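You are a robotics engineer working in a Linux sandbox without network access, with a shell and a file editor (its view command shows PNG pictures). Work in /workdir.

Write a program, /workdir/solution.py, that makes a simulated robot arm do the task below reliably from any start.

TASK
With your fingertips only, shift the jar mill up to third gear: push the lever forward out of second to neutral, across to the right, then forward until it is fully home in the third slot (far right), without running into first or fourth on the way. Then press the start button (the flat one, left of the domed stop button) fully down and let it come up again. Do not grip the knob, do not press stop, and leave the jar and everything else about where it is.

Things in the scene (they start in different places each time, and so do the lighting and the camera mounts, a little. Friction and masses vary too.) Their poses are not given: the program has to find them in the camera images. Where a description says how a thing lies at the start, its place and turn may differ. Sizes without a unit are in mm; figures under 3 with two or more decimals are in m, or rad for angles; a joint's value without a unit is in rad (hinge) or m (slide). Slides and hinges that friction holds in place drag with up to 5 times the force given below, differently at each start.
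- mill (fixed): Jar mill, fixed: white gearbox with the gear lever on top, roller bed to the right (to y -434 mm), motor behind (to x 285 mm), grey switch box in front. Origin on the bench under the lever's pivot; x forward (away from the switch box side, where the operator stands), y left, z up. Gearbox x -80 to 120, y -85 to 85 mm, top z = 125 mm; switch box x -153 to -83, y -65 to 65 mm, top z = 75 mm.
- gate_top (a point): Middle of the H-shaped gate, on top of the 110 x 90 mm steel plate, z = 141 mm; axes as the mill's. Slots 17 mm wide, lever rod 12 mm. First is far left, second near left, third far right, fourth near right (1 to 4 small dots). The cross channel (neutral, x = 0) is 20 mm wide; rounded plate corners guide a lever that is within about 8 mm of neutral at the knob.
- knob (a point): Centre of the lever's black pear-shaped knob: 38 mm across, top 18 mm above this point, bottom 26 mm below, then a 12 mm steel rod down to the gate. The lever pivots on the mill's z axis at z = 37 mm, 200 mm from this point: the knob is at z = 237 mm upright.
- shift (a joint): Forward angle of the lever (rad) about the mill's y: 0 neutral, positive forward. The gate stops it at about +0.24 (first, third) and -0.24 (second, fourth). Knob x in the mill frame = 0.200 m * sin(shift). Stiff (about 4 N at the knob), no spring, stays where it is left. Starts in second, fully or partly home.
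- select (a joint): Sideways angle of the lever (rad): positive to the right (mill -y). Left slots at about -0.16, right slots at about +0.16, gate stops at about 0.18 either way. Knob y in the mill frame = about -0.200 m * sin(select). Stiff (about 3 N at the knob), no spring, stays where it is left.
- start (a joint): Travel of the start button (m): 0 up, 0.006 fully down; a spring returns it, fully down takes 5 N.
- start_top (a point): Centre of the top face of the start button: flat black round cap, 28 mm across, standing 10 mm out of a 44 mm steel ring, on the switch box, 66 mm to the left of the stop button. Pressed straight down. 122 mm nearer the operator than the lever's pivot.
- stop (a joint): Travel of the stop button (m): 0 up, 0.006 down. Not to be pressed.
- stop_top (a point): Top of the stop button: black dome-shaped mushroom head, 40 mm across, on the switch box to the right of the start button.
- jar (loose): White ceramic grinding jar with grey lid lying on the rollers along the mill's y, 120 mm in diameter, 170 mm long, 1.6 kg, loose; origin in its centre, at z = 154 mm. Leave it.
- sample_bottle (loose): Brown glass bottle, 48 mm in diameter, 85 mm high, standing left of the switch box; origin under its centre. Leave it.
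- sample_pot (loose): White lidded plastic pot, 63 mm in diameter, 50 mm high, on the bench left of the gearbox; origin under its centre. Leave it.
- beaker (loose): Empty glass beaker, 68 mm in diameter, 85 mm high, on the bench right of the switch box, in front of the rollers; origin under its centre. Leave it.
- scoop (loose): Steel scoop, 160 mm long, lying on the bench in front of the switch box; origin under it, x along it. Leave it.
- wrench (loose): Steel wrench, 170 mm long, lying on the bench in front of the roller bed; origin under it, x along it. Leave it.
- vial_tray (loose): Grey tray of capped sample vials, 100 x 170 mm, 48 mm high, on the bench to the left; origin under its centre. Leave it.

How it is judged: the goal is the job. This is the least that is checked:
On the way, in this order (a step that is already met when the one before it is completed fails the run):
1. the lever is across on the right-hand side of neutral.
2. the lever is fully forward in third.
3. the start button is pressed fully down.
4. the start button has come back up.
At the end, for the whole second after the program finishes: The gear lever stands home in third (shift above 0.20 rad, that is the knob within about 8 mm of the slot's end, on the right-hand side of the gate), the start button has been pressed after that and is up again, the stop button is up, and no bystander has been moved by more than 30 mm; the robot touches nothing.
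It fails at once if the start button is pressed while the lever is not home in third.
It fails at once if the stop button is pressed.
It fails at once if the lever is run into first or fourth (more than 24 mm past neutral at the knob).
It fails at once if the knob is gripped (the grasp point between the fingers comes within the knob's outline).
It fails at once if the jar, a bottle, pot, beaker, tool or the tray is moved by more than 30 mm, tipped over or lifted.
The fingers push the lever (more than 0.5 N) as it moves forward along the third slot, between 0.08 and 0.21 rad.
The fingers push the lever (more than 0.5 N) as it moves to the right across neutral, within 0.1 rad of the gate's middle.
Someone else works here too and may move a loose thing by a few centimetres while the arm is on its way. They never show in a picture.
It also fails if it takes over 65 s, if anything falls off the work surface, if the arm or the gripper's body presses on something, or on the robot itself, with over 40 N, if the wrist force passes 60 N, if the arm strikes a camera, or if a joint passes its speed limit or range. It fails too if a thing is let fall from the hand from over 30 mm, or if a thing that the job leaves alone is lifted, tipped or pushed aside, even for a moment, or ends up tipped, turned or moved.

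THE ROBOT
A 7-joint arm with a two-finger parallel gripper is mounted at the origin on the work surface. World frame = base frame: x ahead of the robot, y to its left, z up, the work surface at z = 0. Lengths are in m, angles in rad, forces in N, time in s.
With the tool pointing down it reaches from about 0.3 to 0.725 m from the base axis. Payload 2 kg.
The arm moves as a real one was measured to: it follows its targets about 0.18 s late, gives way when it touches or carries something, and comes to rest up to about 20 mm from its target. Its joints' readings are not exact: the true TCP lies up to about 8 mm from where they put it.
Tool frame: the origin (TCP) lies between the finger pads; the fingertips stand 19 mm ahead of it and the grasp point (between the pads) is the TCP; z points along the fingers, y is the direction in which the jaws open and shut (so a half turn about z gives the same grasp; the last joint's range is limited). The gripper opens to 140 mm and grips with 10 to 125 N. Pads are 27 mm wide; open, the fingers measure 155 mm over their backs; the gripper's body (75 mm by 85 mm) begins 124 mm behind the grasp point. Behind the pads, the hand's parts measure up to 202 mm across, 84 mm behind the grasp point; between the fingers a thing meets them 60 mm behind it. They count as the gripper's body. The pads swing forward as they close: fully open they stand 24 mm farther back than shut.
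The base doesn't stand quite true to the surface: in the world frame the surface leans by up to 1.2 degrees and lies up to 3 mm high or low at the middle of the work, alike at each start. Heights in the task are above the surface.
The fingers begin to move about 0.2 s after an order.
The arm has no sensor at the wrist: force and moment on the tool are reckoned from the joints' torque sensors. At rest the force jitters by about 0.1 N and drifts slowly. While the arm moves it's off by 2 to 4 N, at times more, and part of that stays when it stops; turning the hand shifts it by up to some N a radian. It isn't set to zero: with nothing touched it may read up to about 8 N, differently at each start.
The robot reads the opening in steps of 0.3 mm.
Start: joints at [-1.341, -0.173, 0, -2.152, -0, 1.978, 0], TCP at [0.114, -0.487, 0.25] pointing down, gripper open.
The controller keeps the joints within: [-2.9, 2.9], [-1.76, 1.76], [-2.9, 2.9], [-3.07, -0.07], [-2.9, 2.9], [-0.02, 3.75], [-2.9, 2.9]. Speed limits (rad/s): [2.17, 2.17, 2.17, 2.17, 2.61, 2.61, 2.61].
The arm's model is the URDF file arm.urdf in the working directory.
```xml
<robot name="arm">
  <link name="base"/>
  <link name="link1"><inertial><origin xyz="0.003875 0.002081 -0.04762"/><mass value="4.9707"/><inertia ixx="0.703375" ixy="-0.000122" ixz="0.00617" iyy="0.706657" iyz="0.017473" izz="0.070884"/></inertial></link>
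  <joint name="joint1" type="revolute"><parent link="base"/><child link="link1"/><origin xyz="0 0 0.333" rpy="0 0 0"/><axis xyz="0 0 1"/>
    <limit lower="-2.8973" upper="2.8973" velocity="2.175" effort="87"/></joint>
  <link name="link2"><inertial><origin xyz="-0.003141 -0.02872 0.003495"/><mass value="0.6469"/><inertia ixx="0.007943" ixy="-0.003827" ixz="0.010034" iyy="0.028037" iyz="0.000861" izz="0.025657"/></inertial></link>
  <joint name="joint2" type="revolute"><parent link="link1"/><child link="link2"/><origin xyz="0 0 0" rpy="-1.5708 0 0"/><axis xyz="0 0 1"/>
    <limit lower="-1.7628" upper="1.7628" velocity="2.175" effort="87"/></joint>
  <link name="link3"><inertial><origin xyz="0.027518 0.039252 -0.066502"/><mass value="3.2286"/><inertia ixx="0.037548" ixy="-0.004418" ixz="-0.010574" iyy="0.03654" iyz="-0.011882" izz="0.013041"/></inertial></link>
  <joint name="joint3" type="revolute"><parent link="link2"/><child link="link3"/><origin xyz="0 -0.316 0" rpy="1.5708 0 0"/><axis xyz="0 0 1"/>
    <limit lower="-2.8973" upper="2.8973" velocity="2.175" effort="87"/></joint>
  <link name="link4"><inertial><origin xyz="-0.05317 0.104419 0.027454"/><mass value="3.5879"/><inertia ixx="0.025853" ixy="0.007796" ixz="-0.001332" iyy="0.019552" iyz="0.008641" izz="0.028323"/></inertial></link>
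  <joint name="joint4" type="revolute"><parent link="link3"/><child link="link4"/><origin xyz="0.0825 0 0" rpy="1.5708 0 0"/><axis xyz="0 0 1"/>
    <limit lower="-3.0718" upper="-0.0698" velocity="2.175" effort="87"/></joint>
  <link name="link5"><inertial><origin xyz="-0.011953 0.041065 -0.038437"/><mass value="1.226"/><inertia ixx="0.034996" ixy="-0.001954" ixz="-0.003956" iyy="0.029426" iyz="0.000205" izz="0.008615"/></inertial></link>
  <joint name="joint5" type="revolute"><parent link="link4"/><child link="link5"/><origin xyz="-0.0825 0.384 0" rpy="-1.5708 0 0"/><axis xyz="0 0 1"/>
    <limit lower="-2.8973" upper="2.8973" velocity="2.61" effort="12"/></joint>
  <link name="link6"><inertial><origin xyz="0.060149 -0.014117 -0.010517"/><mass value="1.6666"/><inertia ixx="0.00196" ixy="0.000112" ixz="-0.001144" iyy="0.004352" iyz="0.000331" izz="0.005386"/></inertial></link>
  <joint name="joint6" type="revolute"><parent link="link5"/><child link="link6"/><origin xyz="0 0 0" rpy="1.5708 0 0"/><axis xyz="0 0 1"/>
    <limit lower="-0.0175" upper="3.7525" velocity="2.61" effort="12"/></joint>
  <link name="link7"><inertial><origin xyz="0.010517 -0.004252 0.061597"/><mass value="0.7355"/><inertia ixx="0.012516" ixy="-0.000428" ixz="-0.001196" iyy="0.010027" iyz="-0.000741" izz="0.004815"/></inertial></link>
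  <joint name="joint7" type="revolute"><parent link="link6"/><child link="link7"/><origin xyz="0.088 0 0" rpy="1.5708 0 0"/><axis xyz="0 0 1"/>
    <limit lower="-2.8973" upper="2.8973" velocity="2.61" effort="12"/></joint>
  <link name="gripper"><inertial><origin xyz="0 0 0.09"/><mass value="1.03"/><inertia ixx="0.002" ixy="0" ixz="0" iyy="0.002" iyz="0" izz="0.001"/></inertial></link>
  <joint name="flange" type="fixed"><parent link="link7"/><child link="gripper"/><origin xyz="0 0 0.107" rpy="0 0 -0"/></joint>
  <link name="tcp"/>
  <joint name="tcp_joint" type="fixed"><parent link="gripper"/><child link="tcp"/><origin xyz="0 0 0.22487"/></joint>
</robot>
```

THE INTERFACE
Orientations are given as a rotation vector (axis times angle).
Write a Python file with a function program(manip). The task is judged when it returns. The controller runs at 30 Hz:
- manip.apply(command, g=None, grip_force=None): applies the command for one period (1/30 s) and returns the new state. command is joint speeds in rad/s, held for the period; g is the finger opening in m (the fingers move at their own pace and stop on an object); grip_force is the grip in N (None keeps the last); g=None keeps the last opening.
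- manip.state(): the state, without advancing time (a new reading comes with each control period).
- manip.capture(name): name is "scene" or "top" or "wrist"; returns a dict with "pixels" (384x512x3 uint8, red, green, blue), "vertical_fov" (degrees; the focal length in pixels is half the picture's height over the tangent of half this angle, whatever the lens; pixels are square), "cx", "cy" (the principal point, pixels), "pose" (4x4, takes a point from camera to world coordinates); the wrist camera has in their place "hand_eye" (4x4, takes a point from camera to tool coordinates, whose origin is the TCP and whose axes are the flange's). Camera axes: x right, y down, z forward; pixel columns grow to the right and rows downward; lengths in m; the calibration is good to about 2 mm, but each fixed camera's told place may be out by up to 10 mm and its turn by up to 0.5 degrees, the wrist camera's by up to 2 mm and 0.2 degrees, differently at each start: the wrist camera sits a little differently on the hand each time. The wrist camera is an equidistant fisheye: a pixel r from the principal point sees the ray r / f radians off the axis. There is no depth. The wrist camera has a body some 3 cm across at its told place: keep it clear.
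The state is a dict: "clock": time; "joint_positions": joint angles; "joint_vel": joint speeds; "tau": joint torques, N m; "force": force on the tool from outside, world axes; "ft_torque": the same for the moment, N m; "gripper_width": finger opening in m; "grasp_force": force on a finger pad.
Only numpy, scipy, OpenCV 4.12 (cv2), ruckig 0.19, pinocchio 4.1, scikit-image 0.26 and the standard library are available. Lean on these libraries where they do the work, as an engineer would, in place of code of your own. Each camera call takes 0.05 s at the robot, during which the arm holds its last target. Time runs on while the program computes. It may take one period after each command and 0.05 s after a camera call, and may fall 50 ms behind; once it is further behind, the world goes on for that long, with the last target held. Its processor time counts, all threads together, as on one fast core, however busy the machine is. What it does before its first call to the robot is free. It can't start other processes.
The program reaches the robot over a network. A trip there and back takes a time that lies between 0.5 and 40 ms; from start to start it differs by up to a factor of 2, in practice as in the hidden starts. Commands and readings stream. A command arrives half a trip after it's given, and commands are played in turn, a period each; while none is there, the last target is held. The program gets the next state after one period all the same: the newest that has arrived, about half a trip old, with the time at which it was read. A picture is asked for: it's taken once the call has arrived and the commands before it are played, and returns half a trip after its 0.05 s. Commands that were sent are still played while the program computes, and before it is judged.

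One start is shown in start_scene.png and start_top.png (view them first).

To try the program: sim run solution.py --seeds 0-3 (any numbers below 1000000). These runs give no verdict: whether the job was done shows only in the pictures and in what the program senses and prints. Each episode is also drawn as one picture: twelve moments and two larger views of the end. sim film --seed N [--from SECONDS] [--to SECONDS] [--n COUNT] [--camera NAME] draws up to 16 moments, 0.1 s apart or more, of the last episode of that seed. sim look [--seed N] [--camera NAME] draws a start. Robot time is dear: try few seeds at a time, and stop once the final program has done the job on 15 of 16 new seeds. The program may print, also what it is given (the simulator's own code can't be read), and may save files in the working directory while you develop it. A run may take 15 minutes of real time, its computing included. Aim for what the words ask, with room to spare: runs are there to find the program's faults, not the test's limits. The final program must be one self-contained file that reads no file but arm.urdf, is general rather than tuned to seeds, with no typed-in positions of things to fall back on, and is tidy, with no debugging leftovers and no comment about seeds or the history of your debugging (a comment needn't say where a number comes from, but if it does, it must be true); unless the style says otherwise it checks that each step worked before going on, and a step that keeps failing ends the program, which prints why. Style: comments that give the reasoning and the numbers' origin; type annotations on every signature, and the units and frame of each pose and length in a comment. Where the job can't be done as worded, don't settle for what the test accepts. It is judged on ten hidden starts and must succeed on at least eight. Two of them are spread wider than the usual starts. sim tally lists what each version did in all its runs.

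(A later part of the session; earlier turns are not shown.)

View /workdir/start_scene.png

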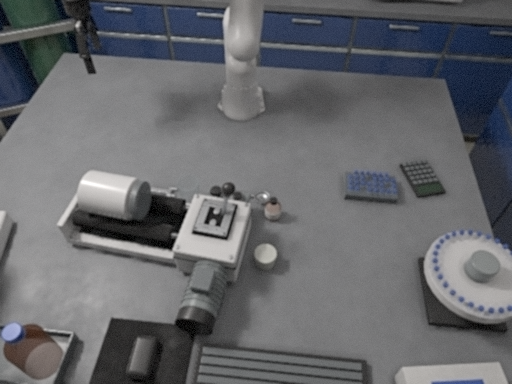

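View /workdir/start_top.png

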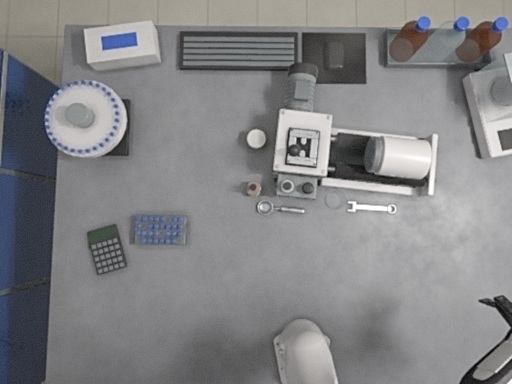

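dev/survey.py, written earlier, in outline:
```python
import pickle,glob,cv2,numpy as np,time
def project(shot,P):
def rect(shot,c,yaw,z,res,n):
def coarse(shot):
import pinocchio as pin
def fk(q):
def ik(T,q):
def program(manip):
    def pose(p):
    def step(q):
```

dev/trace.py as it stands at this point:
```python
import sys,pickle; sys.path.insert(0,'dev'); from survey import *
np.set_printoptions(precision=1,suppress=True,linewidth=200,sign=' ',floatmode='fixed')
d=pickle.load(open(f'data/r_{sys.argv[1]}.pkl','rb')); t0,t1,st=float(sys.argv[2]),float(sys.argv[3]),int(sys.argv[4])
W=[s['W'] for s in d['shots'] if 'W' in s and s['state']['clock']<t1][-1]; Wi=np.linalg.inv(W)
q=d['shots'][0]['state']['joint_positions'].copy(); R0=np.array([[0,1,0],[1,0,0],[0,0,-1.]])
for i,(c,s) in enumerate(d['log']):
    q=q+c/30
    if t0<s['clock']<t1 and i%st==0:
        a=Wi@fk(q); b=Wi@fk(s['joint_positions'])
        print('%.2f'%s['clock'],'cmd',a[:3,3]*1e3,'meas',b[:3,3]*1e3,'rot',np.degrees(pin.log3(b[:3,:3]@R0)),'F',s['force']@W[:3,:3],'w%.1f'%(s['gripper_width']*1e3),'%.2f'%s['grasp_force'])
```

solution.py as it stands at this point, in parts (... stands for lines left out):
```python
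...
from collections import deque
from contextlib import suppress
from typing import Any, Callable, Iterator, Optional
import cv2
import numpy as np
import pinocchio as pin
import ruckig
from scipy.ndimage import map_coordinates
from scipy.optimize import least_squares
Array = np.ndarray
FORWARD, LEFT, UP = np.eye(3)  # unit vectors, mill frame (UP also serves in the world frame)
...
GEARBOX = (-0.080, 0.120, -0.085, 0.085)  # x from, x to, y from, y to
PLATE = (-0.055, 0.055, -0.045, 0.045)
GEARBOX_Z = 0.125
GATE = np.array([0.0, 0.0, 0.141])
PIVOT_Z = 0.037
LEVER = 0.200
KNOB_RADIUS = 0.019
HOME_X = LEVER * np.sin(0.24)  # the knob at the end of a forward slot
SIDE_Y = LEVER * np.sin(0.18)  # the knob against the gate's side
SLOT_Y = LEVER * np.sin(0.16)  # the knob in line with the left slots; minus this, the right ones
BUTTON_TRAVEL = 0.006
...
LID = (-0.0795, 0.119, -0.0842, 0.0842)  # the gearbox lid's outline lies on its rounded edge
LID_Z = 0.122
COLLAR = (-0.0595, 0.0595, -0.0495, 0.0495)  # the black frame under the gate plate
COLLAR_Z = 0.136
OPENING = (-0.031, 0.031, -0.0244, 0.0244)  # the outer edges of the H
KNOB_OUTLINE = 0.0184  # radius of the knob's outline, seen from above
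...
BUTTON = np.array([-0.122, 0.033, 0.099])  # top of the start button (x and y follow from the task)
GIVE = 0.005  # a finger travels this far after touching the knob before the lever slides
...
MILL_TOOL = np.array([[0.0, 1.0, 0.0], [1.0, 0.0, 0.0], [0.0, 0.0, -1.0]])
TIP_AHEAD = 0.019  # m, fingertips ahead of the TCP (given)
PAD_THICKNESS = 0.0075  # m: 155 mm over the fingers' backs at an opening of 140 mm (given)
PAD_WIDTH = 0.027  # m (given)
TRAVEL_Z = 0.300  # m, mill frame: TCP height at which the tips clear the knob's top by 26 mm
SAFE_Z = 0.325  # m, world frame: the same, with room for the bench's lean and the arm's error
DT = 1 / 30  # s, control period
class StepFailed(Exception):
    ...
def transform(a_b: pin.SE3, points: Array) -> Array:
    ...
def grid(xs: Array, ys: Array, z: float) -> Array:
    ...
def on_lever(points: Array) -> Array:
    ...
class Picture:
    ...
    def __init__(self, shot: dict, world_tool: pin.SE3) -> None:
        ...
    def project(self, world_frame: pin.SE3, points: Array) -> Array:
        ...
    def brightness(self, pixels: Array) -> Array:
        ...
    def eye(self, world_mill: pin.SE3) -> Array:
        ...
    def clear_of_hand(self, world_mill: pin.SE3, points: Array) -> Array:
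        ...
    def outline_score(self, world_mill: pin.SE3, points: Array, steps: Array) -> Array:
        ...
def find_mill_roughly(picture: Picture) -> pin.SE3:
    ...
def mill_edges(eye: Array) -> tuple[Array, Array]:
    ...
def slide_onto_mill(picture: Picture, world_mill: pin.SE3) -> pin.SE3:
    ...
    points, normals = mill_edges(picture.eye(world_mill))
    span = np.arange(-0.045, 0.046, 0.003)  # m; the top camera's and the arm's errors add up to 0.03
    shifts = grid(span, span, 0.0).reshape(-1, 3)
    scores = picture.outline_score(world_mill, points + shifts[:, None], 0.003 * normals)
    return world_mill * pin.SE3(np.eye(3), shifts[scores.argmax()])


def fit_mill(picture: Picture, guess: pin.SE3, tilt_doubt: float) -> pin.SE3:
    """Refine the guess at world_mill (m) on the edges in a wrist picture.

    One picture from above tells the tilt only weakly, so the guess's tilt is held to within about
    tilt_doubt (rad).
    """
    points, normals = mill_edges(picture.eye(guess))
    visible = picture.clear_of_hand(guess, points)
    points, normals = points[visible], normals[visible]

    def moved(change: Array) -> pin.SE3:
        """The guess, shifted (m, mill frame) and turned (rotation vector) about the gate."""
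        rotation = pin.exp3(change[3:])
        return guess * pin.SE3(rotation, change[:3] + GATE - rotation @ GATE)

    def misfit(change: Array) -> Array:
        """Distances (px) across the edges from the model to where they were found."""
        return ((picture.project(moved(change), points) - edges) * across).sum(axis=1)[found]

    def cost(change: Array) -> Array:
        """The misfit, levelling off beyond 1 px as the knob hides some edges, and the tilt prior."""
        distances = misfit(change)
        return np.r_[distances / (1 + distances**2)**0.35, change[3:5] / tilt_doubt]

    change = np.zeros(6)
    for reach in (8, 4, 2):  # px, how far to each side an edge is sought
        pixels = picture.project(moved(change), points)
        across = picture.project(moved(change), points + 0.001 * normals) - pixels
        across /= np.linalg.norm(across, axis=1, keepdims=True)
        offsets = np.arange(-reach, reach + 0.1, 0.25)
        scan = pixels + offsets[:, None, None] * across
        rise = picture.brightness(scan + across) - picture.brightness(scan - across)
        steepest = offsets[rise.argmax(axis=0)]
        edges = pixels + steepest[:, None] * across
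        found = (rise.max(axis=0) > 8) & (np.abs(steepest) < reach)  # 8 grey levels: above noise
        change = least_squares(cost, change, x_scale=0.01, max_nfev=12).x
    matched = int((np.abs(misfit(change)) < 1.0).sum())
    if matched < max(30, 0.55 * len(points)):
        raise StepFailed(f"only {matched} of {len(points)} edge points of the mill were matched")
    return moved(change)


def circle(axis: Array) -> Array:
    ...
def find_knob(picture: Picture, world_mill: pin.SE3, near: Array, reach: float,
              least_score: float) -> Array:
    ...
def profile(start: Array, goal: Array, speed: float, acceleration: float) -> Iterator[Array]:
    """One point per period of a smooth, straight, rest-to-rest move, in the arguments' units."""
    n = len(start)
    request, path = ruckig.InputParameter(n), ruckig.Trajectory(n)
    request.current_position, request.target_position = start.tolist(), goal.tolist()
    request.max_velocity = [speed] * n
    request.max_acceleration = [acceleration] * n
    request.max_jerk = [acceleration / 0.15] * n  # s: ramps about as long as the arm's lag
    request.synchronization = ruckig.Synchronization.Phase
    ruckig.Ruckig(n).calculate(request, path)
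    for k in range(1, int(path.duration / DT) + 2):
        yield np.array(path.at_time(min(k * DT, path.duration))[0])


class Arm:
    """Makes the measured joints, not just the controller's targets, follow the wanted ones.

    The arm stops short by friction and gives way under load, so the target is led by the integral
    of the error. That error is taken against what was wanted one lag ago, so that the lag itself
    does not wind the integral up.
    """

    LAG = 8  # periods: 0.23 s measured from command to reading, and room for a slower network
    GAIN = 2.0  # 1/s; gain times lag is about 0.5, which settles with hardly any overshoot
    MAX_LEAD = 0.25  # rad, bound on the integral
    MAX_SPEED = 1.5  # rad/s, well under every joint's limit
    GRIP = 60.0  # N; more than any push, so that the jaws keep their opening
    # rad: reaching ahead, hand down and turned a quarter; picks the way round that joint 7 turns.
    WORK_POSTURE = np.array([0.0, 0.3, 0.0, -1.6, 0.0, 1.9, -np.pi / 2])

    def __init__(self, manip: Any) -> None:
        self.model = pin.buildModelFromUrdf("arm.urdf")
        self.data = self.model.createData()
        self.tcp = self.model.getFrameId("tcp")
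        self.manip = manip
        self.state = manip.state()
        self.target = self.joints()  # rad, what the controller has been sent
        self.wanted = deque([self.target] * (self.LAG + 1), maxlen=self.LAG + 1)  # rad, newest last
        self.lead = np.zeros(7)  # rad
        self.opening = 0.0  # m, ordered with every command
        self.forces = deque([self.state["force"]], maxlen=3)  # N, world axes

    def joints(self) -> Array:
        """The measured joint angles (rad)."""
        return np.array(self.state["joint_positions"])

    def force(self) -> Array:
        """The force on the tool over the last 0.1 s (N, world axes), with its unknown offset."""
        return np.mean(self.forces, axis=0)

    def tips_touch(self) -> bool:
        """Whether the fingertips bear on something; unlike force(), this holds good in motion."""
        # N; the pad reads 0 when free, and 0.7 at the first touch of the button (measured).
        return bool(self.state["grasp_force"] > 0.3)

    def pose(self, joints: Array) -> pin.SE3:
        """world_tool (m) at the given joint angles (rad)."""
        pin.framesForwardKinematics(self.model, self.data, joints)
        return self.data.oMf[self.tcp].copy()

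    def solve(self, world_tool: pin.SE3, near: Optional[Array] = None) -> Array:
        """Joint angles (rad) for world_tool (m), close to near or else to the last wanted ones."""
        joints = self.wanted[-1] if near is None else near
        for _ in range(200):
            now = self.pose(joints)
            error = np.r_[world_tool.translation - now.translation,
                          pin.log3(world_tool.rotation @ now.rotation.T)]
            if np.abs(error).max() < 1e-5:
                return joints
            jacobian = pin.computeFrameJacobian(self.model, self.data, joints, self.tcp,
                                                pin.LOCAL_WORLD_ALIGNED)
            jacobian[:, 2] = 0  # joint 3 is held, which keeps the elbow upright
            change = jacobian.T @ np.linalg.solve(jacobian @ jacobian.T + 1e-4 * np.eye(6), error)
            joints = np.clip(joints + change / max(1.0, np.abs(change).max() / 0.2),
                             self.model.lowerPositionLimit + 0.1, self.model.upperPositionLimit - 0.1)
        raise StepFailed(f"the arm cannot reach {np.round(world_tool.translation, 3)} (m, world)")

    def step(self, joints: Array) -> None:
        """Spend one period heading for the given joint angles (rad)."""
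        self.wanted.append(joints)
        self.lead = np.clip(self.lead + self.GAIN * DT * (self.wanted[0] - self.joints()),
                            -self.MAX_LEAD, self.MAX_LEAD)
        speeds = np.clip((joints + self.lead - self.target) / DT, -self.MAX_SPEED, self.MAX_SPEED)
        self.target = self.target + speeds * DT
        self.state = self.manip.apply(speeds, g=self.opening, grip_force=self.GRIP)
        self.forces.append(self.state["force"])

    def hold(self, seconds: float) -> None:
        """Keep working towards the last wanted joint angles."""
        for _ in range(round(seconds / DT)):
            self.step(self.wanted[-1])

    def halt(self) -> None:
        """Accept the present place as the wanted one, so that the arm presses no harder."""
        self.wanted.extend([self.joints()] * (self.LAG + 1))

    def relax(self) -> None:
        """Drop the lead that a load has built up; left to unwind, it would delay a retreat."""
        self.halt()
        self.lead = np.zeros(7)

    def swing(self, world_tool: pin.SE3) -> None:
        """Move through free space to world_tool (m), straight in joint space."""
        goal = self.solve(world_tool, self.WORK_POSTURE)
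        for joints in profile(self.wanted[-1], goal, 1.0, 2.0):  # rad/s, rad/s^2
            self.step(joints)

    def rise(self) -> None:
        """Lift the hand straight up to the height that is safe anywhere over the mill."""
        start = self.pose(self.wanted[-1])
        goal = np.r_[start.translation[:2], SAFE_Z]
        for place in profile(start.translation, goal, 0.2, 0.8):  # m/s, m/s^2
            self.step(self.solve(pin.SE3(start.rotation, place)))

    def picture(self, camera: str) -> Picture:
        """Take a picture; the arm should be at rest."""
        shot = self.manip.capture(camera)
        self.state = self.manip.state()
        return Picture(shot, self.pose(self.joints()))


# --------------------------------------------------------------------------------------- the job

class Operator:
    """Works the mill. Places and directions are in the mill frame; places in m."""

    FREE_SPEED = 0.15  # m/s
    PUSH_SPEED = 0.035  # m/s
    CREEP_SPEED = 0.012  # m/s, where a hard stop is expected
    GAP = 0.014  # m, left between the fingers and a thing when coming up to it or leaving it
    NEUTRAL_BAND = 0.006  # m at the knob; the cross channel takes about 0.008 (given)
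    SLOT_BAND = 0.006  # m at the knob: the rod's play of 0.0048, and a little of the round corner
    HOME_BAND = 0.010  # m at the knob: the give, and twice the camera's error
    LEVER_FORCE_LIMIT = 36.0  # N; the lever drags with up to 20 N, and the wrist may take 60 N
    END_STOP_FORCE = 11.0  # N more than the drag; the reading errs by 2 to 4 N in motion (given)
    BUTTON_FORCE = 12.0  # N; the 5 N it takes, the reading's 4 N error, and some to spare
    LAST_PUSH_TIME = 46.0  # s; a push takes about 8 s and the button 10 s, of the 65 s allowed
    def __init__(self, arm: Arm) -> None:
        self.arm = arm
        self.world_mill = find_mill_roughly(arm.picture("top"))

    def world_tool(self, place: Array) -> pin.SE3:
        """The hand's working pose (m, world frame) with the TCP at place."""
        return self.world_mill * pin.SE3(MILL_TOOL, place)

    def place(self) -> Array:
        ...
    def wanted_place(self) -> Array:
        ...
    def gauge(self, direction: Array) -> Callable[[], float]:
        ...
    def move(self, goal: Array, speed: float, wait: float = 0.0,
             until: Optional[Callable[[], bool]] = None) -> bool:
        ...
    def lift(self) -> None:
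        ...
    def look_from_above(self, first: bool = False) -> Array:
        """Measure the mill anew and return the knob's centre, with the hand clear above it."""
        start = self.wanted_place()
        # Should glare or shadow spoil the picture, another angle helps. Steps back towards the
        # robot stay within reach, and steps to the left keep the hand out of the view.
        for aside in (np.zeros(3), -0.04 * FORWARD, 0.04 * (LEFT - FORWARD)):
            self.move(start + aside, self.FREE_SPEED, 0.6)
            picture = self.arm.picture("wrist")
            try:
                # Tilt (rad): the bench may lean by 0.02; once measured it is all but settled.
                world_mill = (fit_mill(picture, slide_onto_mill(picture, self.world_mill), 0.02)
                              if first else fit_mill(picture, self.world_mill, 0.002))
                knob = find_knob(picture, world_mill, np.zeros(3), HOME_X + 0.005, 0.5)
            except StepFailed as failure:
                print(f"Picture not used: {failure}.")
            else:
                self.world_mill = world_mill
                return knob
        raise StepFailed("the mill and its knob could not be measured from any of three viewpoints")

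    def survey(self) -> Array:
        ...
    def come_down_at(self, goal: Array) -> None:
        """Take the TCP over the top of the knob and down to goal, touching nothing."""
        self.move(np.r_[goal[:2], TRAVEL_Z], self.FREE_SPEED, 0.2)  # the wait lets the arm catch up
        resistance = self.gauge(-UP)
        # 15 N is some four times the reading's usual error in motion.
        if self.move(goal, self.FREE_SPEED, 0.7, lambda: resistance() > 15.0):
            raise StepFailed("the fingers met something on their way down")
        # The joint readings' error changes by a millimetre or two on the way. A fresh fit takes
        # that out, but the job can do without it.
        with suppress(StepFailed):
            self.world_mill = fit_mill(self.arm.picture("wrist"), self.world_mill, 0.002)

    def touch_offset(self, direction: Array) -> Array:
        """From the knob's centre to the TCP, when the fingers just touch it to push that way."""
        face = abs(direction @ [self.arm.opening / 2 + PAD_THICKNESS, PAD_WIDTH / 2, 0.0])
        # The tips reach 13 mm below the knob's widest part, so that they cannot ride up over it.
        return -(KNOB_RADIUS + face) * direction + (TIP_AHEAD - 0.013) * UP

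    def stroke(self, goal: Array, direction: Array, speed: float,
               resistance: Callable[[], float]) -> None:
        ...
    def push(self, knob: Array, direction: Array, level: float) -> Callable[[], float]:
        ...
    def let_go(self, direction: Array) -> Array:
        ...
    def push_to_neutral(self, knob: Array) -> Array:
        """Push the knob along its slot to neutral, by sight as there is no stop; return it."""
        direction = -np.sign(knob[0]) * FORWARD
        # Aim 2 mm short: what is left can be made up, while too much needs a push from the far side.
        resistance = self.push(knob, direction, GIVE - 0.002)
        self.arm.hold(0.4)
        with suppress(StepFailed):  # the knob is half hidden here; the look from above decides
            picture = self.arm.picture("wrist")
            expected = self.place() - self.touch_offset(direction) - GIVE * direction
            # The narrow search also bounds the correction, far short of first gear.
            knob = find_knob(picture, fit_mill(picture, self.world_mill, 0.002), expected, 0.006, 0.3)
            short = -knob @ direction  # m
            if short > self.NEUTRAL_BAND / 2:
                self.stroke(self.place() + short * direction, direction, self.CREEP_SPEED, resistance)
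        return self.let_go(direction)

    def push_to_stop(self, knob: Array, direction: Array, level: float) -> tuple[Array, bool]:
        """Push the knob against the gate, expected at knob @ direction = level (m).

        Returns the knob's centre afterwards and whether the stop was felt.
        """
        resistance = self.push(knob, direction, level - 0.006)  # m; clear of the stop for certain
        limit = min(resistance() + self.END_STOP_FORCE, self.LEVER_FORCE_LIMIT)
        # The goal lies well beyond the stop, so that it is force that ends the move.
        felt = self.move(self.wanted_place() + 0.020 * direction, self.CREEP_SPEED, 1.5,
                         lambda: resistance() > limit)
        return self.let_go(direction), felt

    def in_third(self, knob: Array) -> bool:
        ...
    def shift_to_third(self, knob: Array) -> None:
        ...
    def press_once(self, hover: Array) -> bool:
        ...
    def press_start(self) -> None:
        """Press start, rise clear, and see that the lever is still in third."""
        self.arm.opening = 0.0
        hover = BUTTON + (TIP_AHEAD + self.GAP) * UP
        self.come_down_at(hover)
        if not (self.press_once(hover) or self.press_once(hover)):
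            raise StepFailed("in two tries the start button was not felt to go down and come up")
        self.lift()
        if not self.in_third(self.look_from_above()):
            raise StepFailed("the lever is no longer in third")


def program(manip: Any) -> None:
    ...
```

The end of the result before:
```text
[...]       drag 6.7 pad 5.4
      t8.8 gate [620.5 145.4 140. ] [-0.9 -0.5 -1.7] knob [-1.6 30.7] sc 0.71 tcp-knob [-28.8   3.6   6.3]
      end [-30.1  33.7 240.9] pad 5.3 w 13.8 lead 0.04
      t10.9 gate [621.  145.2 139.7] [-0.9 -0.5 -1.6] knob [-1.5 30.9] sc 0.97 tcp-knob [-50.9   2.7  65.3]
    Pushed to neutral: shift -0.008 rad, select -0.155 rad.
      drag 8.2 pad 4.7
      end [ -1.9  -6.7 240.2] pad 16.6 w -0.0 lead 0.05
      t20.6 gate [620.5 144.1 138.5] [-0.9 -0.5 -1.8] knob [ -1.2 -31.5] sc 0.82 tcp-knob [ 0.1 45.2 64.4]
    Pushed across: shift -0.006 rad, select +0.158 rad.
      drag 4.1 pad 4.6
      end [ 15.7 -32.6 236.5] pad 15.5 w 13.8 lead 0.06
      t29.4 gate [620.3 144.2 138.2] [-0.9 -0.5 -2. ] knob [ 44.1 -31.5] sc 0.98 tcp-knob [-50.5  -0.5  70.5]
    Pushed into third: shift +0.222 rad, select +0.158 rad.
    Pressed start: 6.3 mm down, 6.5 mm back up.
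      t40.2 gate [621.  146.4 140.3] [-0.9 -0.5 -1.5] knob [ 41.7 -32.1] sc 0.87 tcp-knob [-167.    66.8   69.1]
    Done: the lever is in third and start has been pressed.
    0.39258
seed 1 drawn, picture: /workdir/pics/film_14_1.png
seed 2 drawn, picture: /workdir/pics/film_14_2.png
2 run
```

```bash
cd /workdir; cat > dev/contacts.py <<'E'
import sys,pickle; sys.path.insert(0,'dev'); from survey import *
np.set_printoptions(precision=1,suppress=True,linewidth=200)
for tag in sys.argv[1:]:
    d=pickle.load(open(f'data/r_{tag}.pkl','rb')); print(tag)
    t=np.array([s['clock'] for c,s in d['log']]); g=np.array([s['grasp_force'] for c,s in d['log']])
    P=np.array([fk(s['joint_positions'])[:,3] for c,s in d['log']])
    e=np.flatnonzero(np.diff(np.r_[0,g>.05,0])).reshape(-1,2)
    for a,b in e:
        S=[s for s in d['shots'] if 'W' in s and s['state']['clock']<t[a]]
        if not S: print('  early',t[a],g[a:b].max()); continue
        p=(P[a:b]@np.linalg.inv(S[-1]['W']).T)[:,:3]*1e3
        print('  %.1f-%.1f max %.1f'%(t[a],t[b-1],2*g[a:b].max()),'knob',S[-1]['knob']*1e3,'min',p.min(0),'max',p.max(0))
E
python3 dev/contacts.py 0.37758 0.39258; python3 dev/trace.py 0.37758 6.6 10 3; sim film --seed 1 --from 6 --to 38 --n 16 --camera wrist
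```

```text
0.37758
  7.4-9.4 max 6.5 knob [-35.7  34.5 230.7] min [-72.   33.7 237.3] max [-28.7  34.8 243.6]
  14.5-18.7 max 15.8 knob [  3.3  33.3 234.2] min [  1.5  -5.1 240.2] max [  3.5  64.  246.2]
  23.7-27.2 max 17.7 knob [  3.6 -30.6 234.6] min [-32.  -32.  236.5] max [ 12.6 -31.2 239.5]
  34.3-37.3 max 12.6 knob [ 44.1 -30.6 229.7] min [-123.    36.1  111.3] max [-122.7   36.3  117.5]
0.39258
  7.4-9.3 max 5.8 knob [-20.4  33.3 233.2] min [-53.2  33.  239.5] max [-30.8  34.  242.3]
  14.3-18.9 max 17.0 knob [ -1.5  30.9 234.6] min [ -3.3  -6.8 239.6] max [ -1.2  61.7 245.9]
  23.9-27.6 max 16.0 knob [ -1.2 -31.5 234.5] min [-35.  -32.4 235.6] max [ 14.5 -31.3 239.8]
  34.5-37.5 max 15.1 knob [ 44.1 -31.5 229.5] min [-123.1   34.2  113.4] max [-122.6   34.4  119.8]
6.68 cmd [-76.8  32.1 239.2] meas [-84.7  35.6 238.6] rot [ 0.0 -0.2  0.1] F [-4.2  4.5 -0.2] w13.8 0.00
6.85 cmd [-76.1  32.1 238.9] meas [-84.3  35.5 237.8] rot [ 0.0 -0.2  0.1] F [-3.8  4.7 -0.1] w13.8 0.00
6.95 cmd [-73.2  32.2 238.9] meas [-84.2  35.6 237.2] rot [ 0.0 -0.1  0.1] F [-3.3  4.6  0.2] w13.8 0.00
7.05 cmd [-69.3  32.2 239.1] meas [-83.8  35.6 236.7] rot [ 0.0 -0.1  0.1] F [-3.2  3.8 -0.2] w13.8 0.00
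7.15 cmd [-65.4  32.2 239.4] meas [-81.8  35.7 236.8] rot [ 0.0 -0.2  0.1] F [-4.2  3.6 -0.2] w13.8 0.00
7.25 cmd [-61.7  32.2 239.6] meas [-78.2  35.7 237.2] rot [ 0.1 -0.3  0.0] F [-5.2  3.5 -0.8] w13.8 0.00
7.35 cmd [-58.0  32.2 239.8] meas [-73.8  35.7 237.4] rot [ 0.1 -0.4  0.0] F [-5.1  2.9 -0.3] w13.8 0.00
7.45 cmd [-54.5  32.2 240.1] meas [-69.2  35.7 237.4] rot [ 0.1 -0.6 -0.0] F [-8.7  3.7  1.9] w13.8 1.44
7.55 cmd [-51.2  32.1 240.3] meas [-67.0  36.1 237.9] rot [ 0.1 -0.5  0.0] F [-10.2   3.5   1.4] w13.8 2.35
7.65 cmd [-47.4  32.0 240.6] meas [-66.7  36.1 238.0] rot [ 0.0 -0.2  0.0] F [-10.1   2.9   1.5] w13.8 2.49
7.75 cmd [-43.1  31.8 240.8] meas [-65.8  36.0 238.2] rot [ 0.0  0.1 -0.0] F [-10.5   3.0   2.5] w13.8 3.00
7.85 cmd [-38.2  31.7 241.0] meas [-64.3  36.0 238.6] rot [-0.0  0.4 -0.0] F [-10.8   3.5   2.8] w13.8 3.16
7.95 cmd [-33.1  31.6 241.1] meas [-61.0  36.0 239.4] rot [-0.0  0.4 -0.1] F [-10.5   2.0   3.3] w13.8 3.22
8.05 cmd [-28.0  31.5 241.1] meas [-56.4  35.9 240.3] rot [-0.0  0.4 -0.1] F [-10.5   2.4   4.1] w13.8 3.23
8.15 cmd [-23.2  31.3 241.0] meas [-51.2  35.8 241.3] rot [ 0.0  0.2 -0.1] F [-9.6  3.6  4.9] w13.8 3.19
8.25 cmd [-18.8  31.2 240.7] meas [-45.7  35.7 242.1] rot [ 0.0  0.1 -0.2] F [-10.1   4.3   4.5] w13.8 3.13
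8.35 cmd [-15.4  31.1 240.3] meas [-40.3  35.7 242.7] rot [ 0.0 -0.1 -0.2] F [-10.6   2.6   4.7] w13.8 3.04
8.45 cmd [-14.8  31.1 239.7] meas [-35.2  35.6 243.2] rot [ 0.0 -0.2 -0.2] F [-10.0   3.5   4.2] w13.8 2.94
8.55 cmd [-14.8  31.1 239.1] meas [-31.1  35.5 243.5] rot [ 0.1 -0.3 -0.2] F [-10.0   3.6   5.9] w13.8 2.83
8.65 cmd [-15.0  31.1 238.5] meas [-28.5  35.6 243.6] rot [ 0.1 -0.4 -0.1] F [-10.0   3.6   5.7] w13.8 2.72
8.75 cmd [-15.6  31.1 237.8] meas [-27.4  35.5 243.4] rot [ 0.1 -0.4 -0.1] F [-9.9  3.6  5.4] w13.8 2.65
8.85 cmd [-16.2  31.1 237.3] meas [-27.4  35.4 242.5] rot [ 0.1 -0.4 -0.1] F [-9.6  3.8  5.9] w13.8 2.61
8.95 cmd [-16.9  31.1 237.0] meas [-27.5  35.4 241.6] rot [ 0.0 -0.3 -0.1] F [-9.4  3.8  5.7] w13.8 2.53
9.11 cmd [-28.2  35.4 241.3] meas [-27.7  35.4 240.8] rot [ 0.0 -0.2 -0.1] F [-8.2  3.3  5.3] w13.8 2.36
9.21 cmd [-32.4  35.4 241.4] meas [-29.3  35.3 240.5] rot [ 0.0  0.1 -0.1] F [-6.0  2.9  4.1] w13.8 1.57
9.31 cmd [-38.9  35.5 241.5] meas [-29.4  35.3 240.4] rot [ 0.0  0.1 -0.1] F [-5.6  3.2  4.2] w13.8 1.52
9.41 cmd [-44.2  35.5 241.7] meas [-30.8  35.2 240.1] rot [ 0.0  0.2 -0.1] F [-3.6  3.1  2.2] w13.8 0.75
9.51 cmd [-46.0  35.6 242.0] meas [-34.6  35.0 238.8] rot [-0.0  0.4 -0.1] F [-1.3  2.6  0.9] w13.8 0.00
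9.61 cmd [-46.7  35.7 242.5] meas [-38.8  34.7 237.5] rot [-0.0  0.7 -0.1] F [-1.1  3.4  0.9] w13.8 0.00
9.71 cmd [-47.7  35.8 243.4] meas [-41.8  34.5 237.5] rot [-0.0  0.8 -0.1] F [-0.4  3.7  0.7] w13.8 0.00
9.81 cmd [-48.5  36.0 247.0] meas [-43.7  34.4 238.3] rot [-0.0  0.8 -0.1] F [-1.9  3.5  0.7] w13.8 0.00
9.91 cmd [-49.0  36.2 255.9] meas [-45.0  34.3 239.9] rot [-0.0  0.7 -0.1] F [-2.8  3.7 -0.8] w13.8 0.00
picture: /workdir/pics/part_0_1.png
```

View /workdir/pics/part_0_1.png

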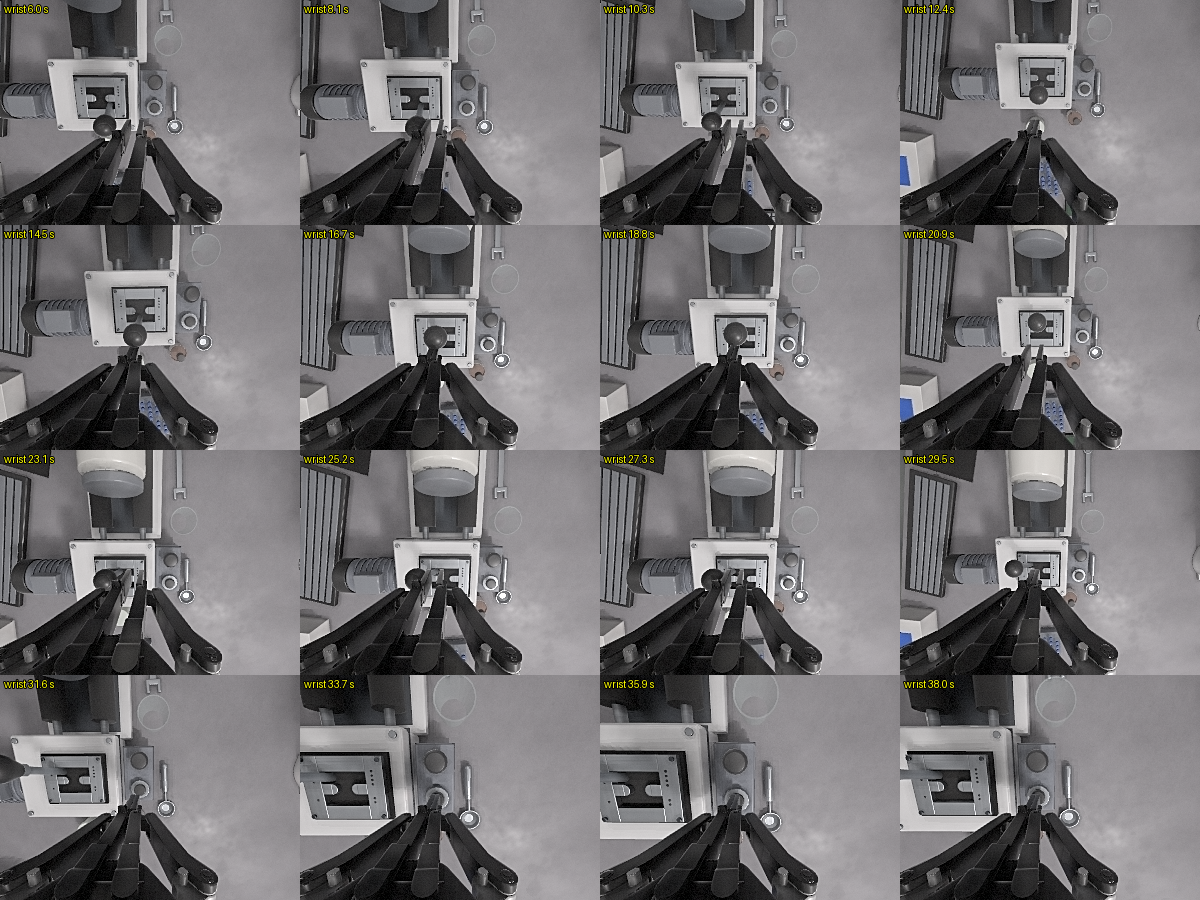

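```bash
cd /workdir; python3 - <<'E'
s=open('solution.py').read()
def rep(a,b):
    global s
    assert s.count(a)==1,(a,s.count(a)); s=s.replace(a,b)
def cut(a,b,new):
    global s
    i=s.index(a); j=s.index(b,i); s=s[:i]+new+s[j:]
cut("        # Aim 2 mm short","        return self.let_go(direction)\n",'''        # The quick stroke may run on by some 5 mm, so it aims 8 mm short and the rest is crept.
        resistance = self.push(knob, direction, GIVE - 0.008)
        self.arm.hold(0.4)
        knob = self.place() - self.touch_offset(direction) - GIVE * direction
        # Sight improves on that reckoning, unless the hand hides too much of the knob. The narrow
        # search keeps even a mistaken correction far short of first gear.
        with suppress(StepFailed):
            picture = self.arm.picture("wrist")
            knob = find_knob(picture, fit_mill(picture, self.world_mill), knob, 0.006, 0.3)
        rest = max(-knob @ direction, 0.0) + (self.place() - self.wanted_place()) @ direction  # m
        self.stroke(self.wanted_place() + rest * direction, direction, self.CREEP_SPEED, resistance)
''')
rep("tilt_doubt: float)","tilt_doubt: float = 0.002)")
rep("    tilt_doubt (rad).","    tilt_doubt (rad). The default suits a guess that has been measured before.")
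s=s.replace("self.world_mill, 0.002)","self.world_mill)")
rep("# Tilt (rad): the bench may lean by 0.02; once measured it is all but settled.","# The top camera's guess is level, while the bench may lean by 0.02 rad (given).")
rep("46.0  # s; a push takes about 8 s and the button 10 s","42.0  # s; a push takes about 9 s and the button 12 s")
rep('''arm.picture("top"))
''','''arm.picture("top"))
        # Pointing down at SAFE_Z, the elbow is nearly straight 0.72 m from the base. If the start of
        # the sideways push is over 0.67 m away, the hand leans, tips forward, which brings the
        # wrist (0.33 m above the TCP) back by the excess.
        farthest = np.linalg.norm(self.world_mill.act(0.08 * LEFT)[:2])  # m, world frame
        self.lean = pin.exp3(-np.clip((farthest - 0.67) / 0.33, 0.0, 0.25) * LEFT)  # a rotation
''')
rep("pin.SE3(MILL_TOOL, place)","pin.SE3(self.lean @ MILL_TOOL, place)")
rep("return -(KNOB_RADIUS + face) * direction + (TIP_AHEAD - 0.013) * UP","return self.lean @ (-(KNOB_RADIUS + face) * direction + (TIP_AHEAD - 0.013) * UP)")
rep('''        self.come_down_at(hover)
''','''        self.lean = np.eye(3)  # the button is near enough to be pressed squarely
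        self.arm.swing(self.world_tool(np.r_[hover[:2], TRAVEL_Z]))
        self.come_down_at(hover)
''')
open('solution.py','w').write(s)
E
cat > dev/reach.py <<'E'
import sys; sys.path.insert(0,'.')
import solution as S, numpy as np, pinocchio as pin, itertools
class Mn:
    def state(s): return dict(joint_positions=np.array([-1.341,-.173,0,-2.152,0,1.978,0]),force=np.zeros(3))
bad=0;n=0;q4=-9;q7=[]
for x,y,yaw in itertools.product((.48,.6,.66,.70),(-.15,.1,.27),(-35,0,35)):
    a=S.Arm(Mn()); a.picture=lambda n:None; S.find_mill_roughly=lambda p:pin.SE3(pin.exp3(np.radians(yaw)*S.UP),np.array([x,y,0.]))
    o=S.Operator(a); n+=1; q=a.WORK_POSTURE
    try:
        for p in ((-.02,.07,.325),(0,.08,.3),(0,.08,.24),(.03,-.03,.235),(-.09,.03,.24)):
            q=a.solve(o.world_tool(np.array(p)),q); q4=max(q4,q[3]); q7.append(q[6])
        o.lean=np.eye(3)
        for p in ((-.122,.033,.3),(-.122,.033,.1)): q=a.solve(o.world_tool(np.array(p)),q)
    except S.StepFailed as e: print(x,y,yaw,e)
print(n,q4,min(q7),max(q7))
E
python3 dev/reach.py
sed 's/(farthest - 0.67) \/ 0.33, 0.0, 0.25/1.0, 0.0, 0.22/' solution.py | cat - dev/tail.py > dev/lean.py; sim run dev/lean.py --seeds 0; cat solution.py dev/tail.py > dev/logged.py; sim run dev/logged.py --seeds 4-7
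```

```text
0.7 0.27 -35 the arm cannot reach [0.724 0.339 0.325] (m, world)
36 -0.7137873939359775 -2.608711478945505 -0.24770096056291158
seed 0: ran (42.56 s, 0.61 s of it while the program computed)
  peaks (forces smoothed over 0.04 s; joint_speed as a share of its limit): {'wrist_N': 18.97, 'joint_speed': 0.46}
  printed:
      t3.9 gate [629.6  10.1 143. ] [ -0.8  -0.4 -15.8] knob [-23.1  32.1] sc 0.95 tcp-knob [ 1.7 35.5 91.3]
      drag 5.8 pad 4.9
      t8.6 gate [627.9   9.7 143.5] [ -0.8  -0.4 -15.9] knob [-7.9 28.3] sc 0.69 tcp-knob [-28.8   4.1   0.2]
      end [-29.2  31.4 233.9] pad 4.6 w 13.8 lead 0.04
      t11.7 gate [628.9   8.9 143.3] [ -0.8  -0.4 -15.8] knob [ 0.3 30. ] sc 0.84 tcp-knob [-53.3   1.8  66.3]
    Pushed to neutral: shift +0.001 rad, select -0.150 rad.
      drag 7.0 pad 4.8
      end [ -0.9  -5.7 240.4] pad 18.5 w -0.0 lead 0.05
      t21.5 gate [627.6   7.6 142.4] [ -0.8  -0.4 -15.9] knob [  1.5 -30.6] sc 0.91 tcp-knob [ 0.3 45.4 64.4]
    Pushed across: shift +0.007 rad, select +0.154 rad.
      drag 5.6 pad 4.2
      end [ 14.1 -31.  227. ] pad 15.2 w 13.8 lead 0.06
      t30.2 gate [627.1   7.7 143.1] [ -0.8  -0.4 -16.2] knob [ 42.3 -31.2] sc 0.80 tcp-knob [-51.    1.   69.7]
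    Pushed into third: shift +0.213 rad, select +0.157 rad.
    Pressed start: 6.3 mm down, 6.6 mm back up.
      t41.1 gate [629.    9.5 143.9] [ -0.8  -0.4 -16. ] knob [ 39.9 -31.2] sc 0.88 tcp-knob [-166.    64.1   68.2]
    Done: the lever is in third and start has been pressed.
    0.39992
seed 0 drawn, picture: /workdir/pics/film_15_0.png
1 run
seed 4: ran (41.94 s, 0.64 s of it while the program computed)
  peaks (forces smoothed over 0.04 s; joint_speed as a share of its limit): {'wrist_N': 18.74, 'joint_speed': 0.46}
  printed:
      t3.9 gate [623.7  66.6 140. ] [ -1.3  -0.3 -13.7] knob [-28.2  32.7] sc 0.91 tcp-knob [-7.6 28.1 96.1]
      drag 5.2 pad 5.7
      t8.6 gate [623.   65.4 139.9] [ -1.3  -0.3 -13.9] knob [-6.8 32.7] sc 0.68 tcp-knob [-28.8   1.5   8.1]
      end [-29.9  33.2 240.6] pad 5.6 w 13.8 lead 0.04
      t11.6 gate [623.8  65.1 139.3] [ -1.3  -0.3 -13.9] knob [-0.  32.7] sc 0.93 tcp-knob [-52.2  -0.   65.5]
    Pushed to neutral: shift -0.000 rad, select -0.164 rad.
      drag 3.2 pad 4.7
      end [ -0.5  -5.2 240.2] pad 15.3 w -0.0 lead 0.05
      t21.3 gate [622.8  64.1 138.7] [ -1.2  -0.4 -14. ] knob [  0.9 -32.1] sc 0.68 tcp-knob [-0.2 47.2 64. ]
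    Pushed across: shift +0.004 rad, select +0.161 rad.
      drag 4.2 pad 4.5
      end [ 14.6 -33.1 236.5] pad 16.4 w 13.8 lead 0.06
      t30.0 gate [622.2  63.9 138.6] [ -1.2  -0.3 -13.7] knob [ 43.5 -31.8] sc 0.97 tcp-knob [-51.2  -0.3  70.2]
    Pushed into third: shift +0.219 rad, select +0.160 rad.
    Pressed start: 6.1 mm down, 6.5 mm back up.
      t40.5 gate [623.7  66.6 141.2] [ -1.3  -0.4 -13.9] knob [ 42.  -32.4] sc 0.86 tcp-knob [-168.3   66.2   68.8]
    Done: the lever is in third and start has been pressed.
    0.37947
seed 5: ran (42.21 s, 0.59 s of it while the program computed)
  peaks (forces smoothed over 0.04 s; joint_speed as a share of its limit): {'wrist_N': 19.33, 'joint_speed': 0.46}
  printed:
      t3.9 gate [578.8  74.2 140.8] [-1.2  0.  -6.8] knob [-43.8  33.3] sc 0.95 tcp-knob [16.2 33.  97.6]
      drag 6.7 pad 6.0
      t9.0 gate [578.1  72.9 140.4] [-1.2 -0.  -7. ] knob [-6.7 32.5] sc 0.68 tcp-knob [-28.    1.8   7. ]
      end [-28.9  33.6 240.7] pad 5.6 w 13.8 lead 0.03
      t12.1 gate [578.7  72.5 140.5] [-1.2  0.  -7. ] knob [ 0.3 32.7] sc 0.96 tcp-knob [-51.6   0.8  66.1]
    Pushed to neutral: shift +0.001 rad, select -0.164 rad.
      drag 5.9 pad 4.7
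      end [ -0.3  -4.  239.9] pad 16.2 w -0.0 lead 0.04
      t21.5 gate [578.   71.6 139.8] [-1.2 -0.  -7. ] knob [  0.9 -31.8] sc 0.67 tcp-knob [ 1.1 48.5 62.9]
    Pushed across: shift +0.004 rad, select +0.160 rad.
      drag 5.2 pad 4.6
      end [ 15.2 -32.9 236.2] pad 17.2 w 13.8 lead 0.06
      t30.4 gate [577.7  71.4 138.6] [-1.2 -0.1 -6.9] knob [ 43.5 -31.5] sc 0.98 tcp-knob [-50.7  -0.9  71.5]
    Pushed into third: shift +0.219 rad, select +0.158 rad.
    Pressed start: 6.1 mm down, 6.6 mm back up.
      t40.8 gate [578.6  73.6 141.8] [-1.1 -0.1 -6.9] knob [ 40.2 -32.1] sc 0.83 tcp-knob [-166.2   67.    67.9]
    Done: the lever is in third and start has been pressed.
    0.38955
seed 6: ran (47.51 s, 0.57 s of it while the program computed)
  peaks (forces smoothed over 0.04 s; joint_speed as a share of its limit): {'wrist_N': 18.57, 'joint_speed': 0.46}
  printed:
      t4.0 gate [551.6 162.5 140.9] [-1.2 -0.2 -3.7] knob [-18.3  32.1] sc 0.97 tcp-knob [-7.5 26.9 93.1]
      drag 6.6 pad 5.6
      t8.8 gate [550.6 161.9 142.1] [-1.1 -0.3 -3.8] knob [-8.  31.5] sc 0.70 tcp-knob [-28.1   1.5   5.9]
      end [-29.7  32.4 241.7] pad 5.5 w 13.8 lead 0.03
      t11.8 gate [551.4 161.7 141.6] [-1.2 -0.2 -3.9] knob [ 0.9 30.9] sc 0.99 tcp-knob [-52.5   0.4  64.5]
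    Pushed to neutral: shift +0.004 rad, select -0.155 rad.
      drag 5.6 pad 4.7
      end [  0.   -5.3 239.7] pad 14.7 w -0.0 lead 0.04
      t21.1 gate [550.8 160.2 140.5] [-1.1 -0.2 -3.8] knob [  0.9 -31.8] sc 0.77 tcp-knob [ 1.4 47.1 63.3]
    Pushed across: shift +0.004 rad, select +0.160 rad.
      drag 4.1 pad 4.6
      end [ 15.6 -33.  235.9] pad 16.6 w 13.8 lead 0.06
      t29.9 gate [550.2 160.2 140. ] [-1.1 -0.2 -3.7] knob [ 42.6 -31.2] sc 0.97 tcp-knob [-49.6  -1.1  71.3]
    Pushed into third: shift +0.214 rad, select +0.157 rad.
    Pressed start: 6.4 mm down, 6.6 mm back up.
    Pressed start: 6.0 mm down, 6.7 mm back up.
      t46.1 gate [551.6 163.4 142.4] [-1.1 -0.3 -3.9] knob [ 42.3 -32.4] sc 0.82 tcp-knob [-168.7   64.1   70.3]
    Done: the lever is in third and start has been pressed.
    0.41498
seed 7: ran (42.33 s, 0.5 s of it while the program computed)
  peaks (forces smoothed over 0.04 s; joint_speed as a share of its limit): {'wrist_N': 17.85, 'joint_speed': 0.46}
  printed:
      t4.2 gate [493.9 259.1 139.5] [-1.  -0.5 -8.7] knob [-36.   30.9] sc 0.88 tcp-knob [15.6 32.2 96.8]
      drag 6.0 pad 5.7
      t9.1 gate [493.1 258.3 140.2] [-1.  -0.5 -8.8] knob [-6.1 29.7] sc 0.74 tcp-knob [-29.7   2.7   8.3]
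      end [-30.7  31.4 240.4] pad 5.5 w 13.8 lead 0.03
      t12.1 gate [493.8 258.4 140.2] [-1.  -0.5 -8.9] knob [-0.6 30. ] sc 0.99 tcp-knob [-51.7   0.1  65.4]
    Pushed to neutral: shift -0.003 rad, select -0.150 rad.
      drag 6.5 pad 4.7
      end [ -1.7  -5.8 239.8] pad 15.7 w 0.0 lead 0.05
      t21.4 gate [493.3 257.  138.7] [-1.  -0.5 -8.9] knob [ -0.  -31.8] sc 0.71 tcp-knob [ 0.2 46.9 63.8]
    Pushed across: shift -0.000 rad, select +0.160 rad.
      drag 5.3 pad 4.6
      end [ 15.1 -32.6 234.2] pad 17.2 w 13.8 lead 0.06
      t30.3 gate [492.8 256.9 139.6] [-1.  -0.5 -9.3] knob [ 42.3 -30.9] sc 0.99 tcp-knob [-49.1  -2.1  70.1]
    Pushed into third: shift +0.213 rad, select +0.155 rad.
    Pressed start: 6.3 mm down, 6.6 mm back up.
      t40.9 gate [494.1 260.1 141.1] [-1.  -0.5 -8.8] knob [ 41.1 -33. ] sc 0.86 tcp-knob [-167.5   65.8   68.6]
    Done: the lever is in third and start has been pressed.
    0.37327
seed 4 drawn, picture: /workdir/pics/film_19_4.png
seed 5 drawn, picture: /workdir/pics/film_19_5.png
seed 6 drawn, picture: /workdir/pics/film_19_6.png
seed 7 drawn, picture: /workdir/pics/film_19_7.png
4 run
```

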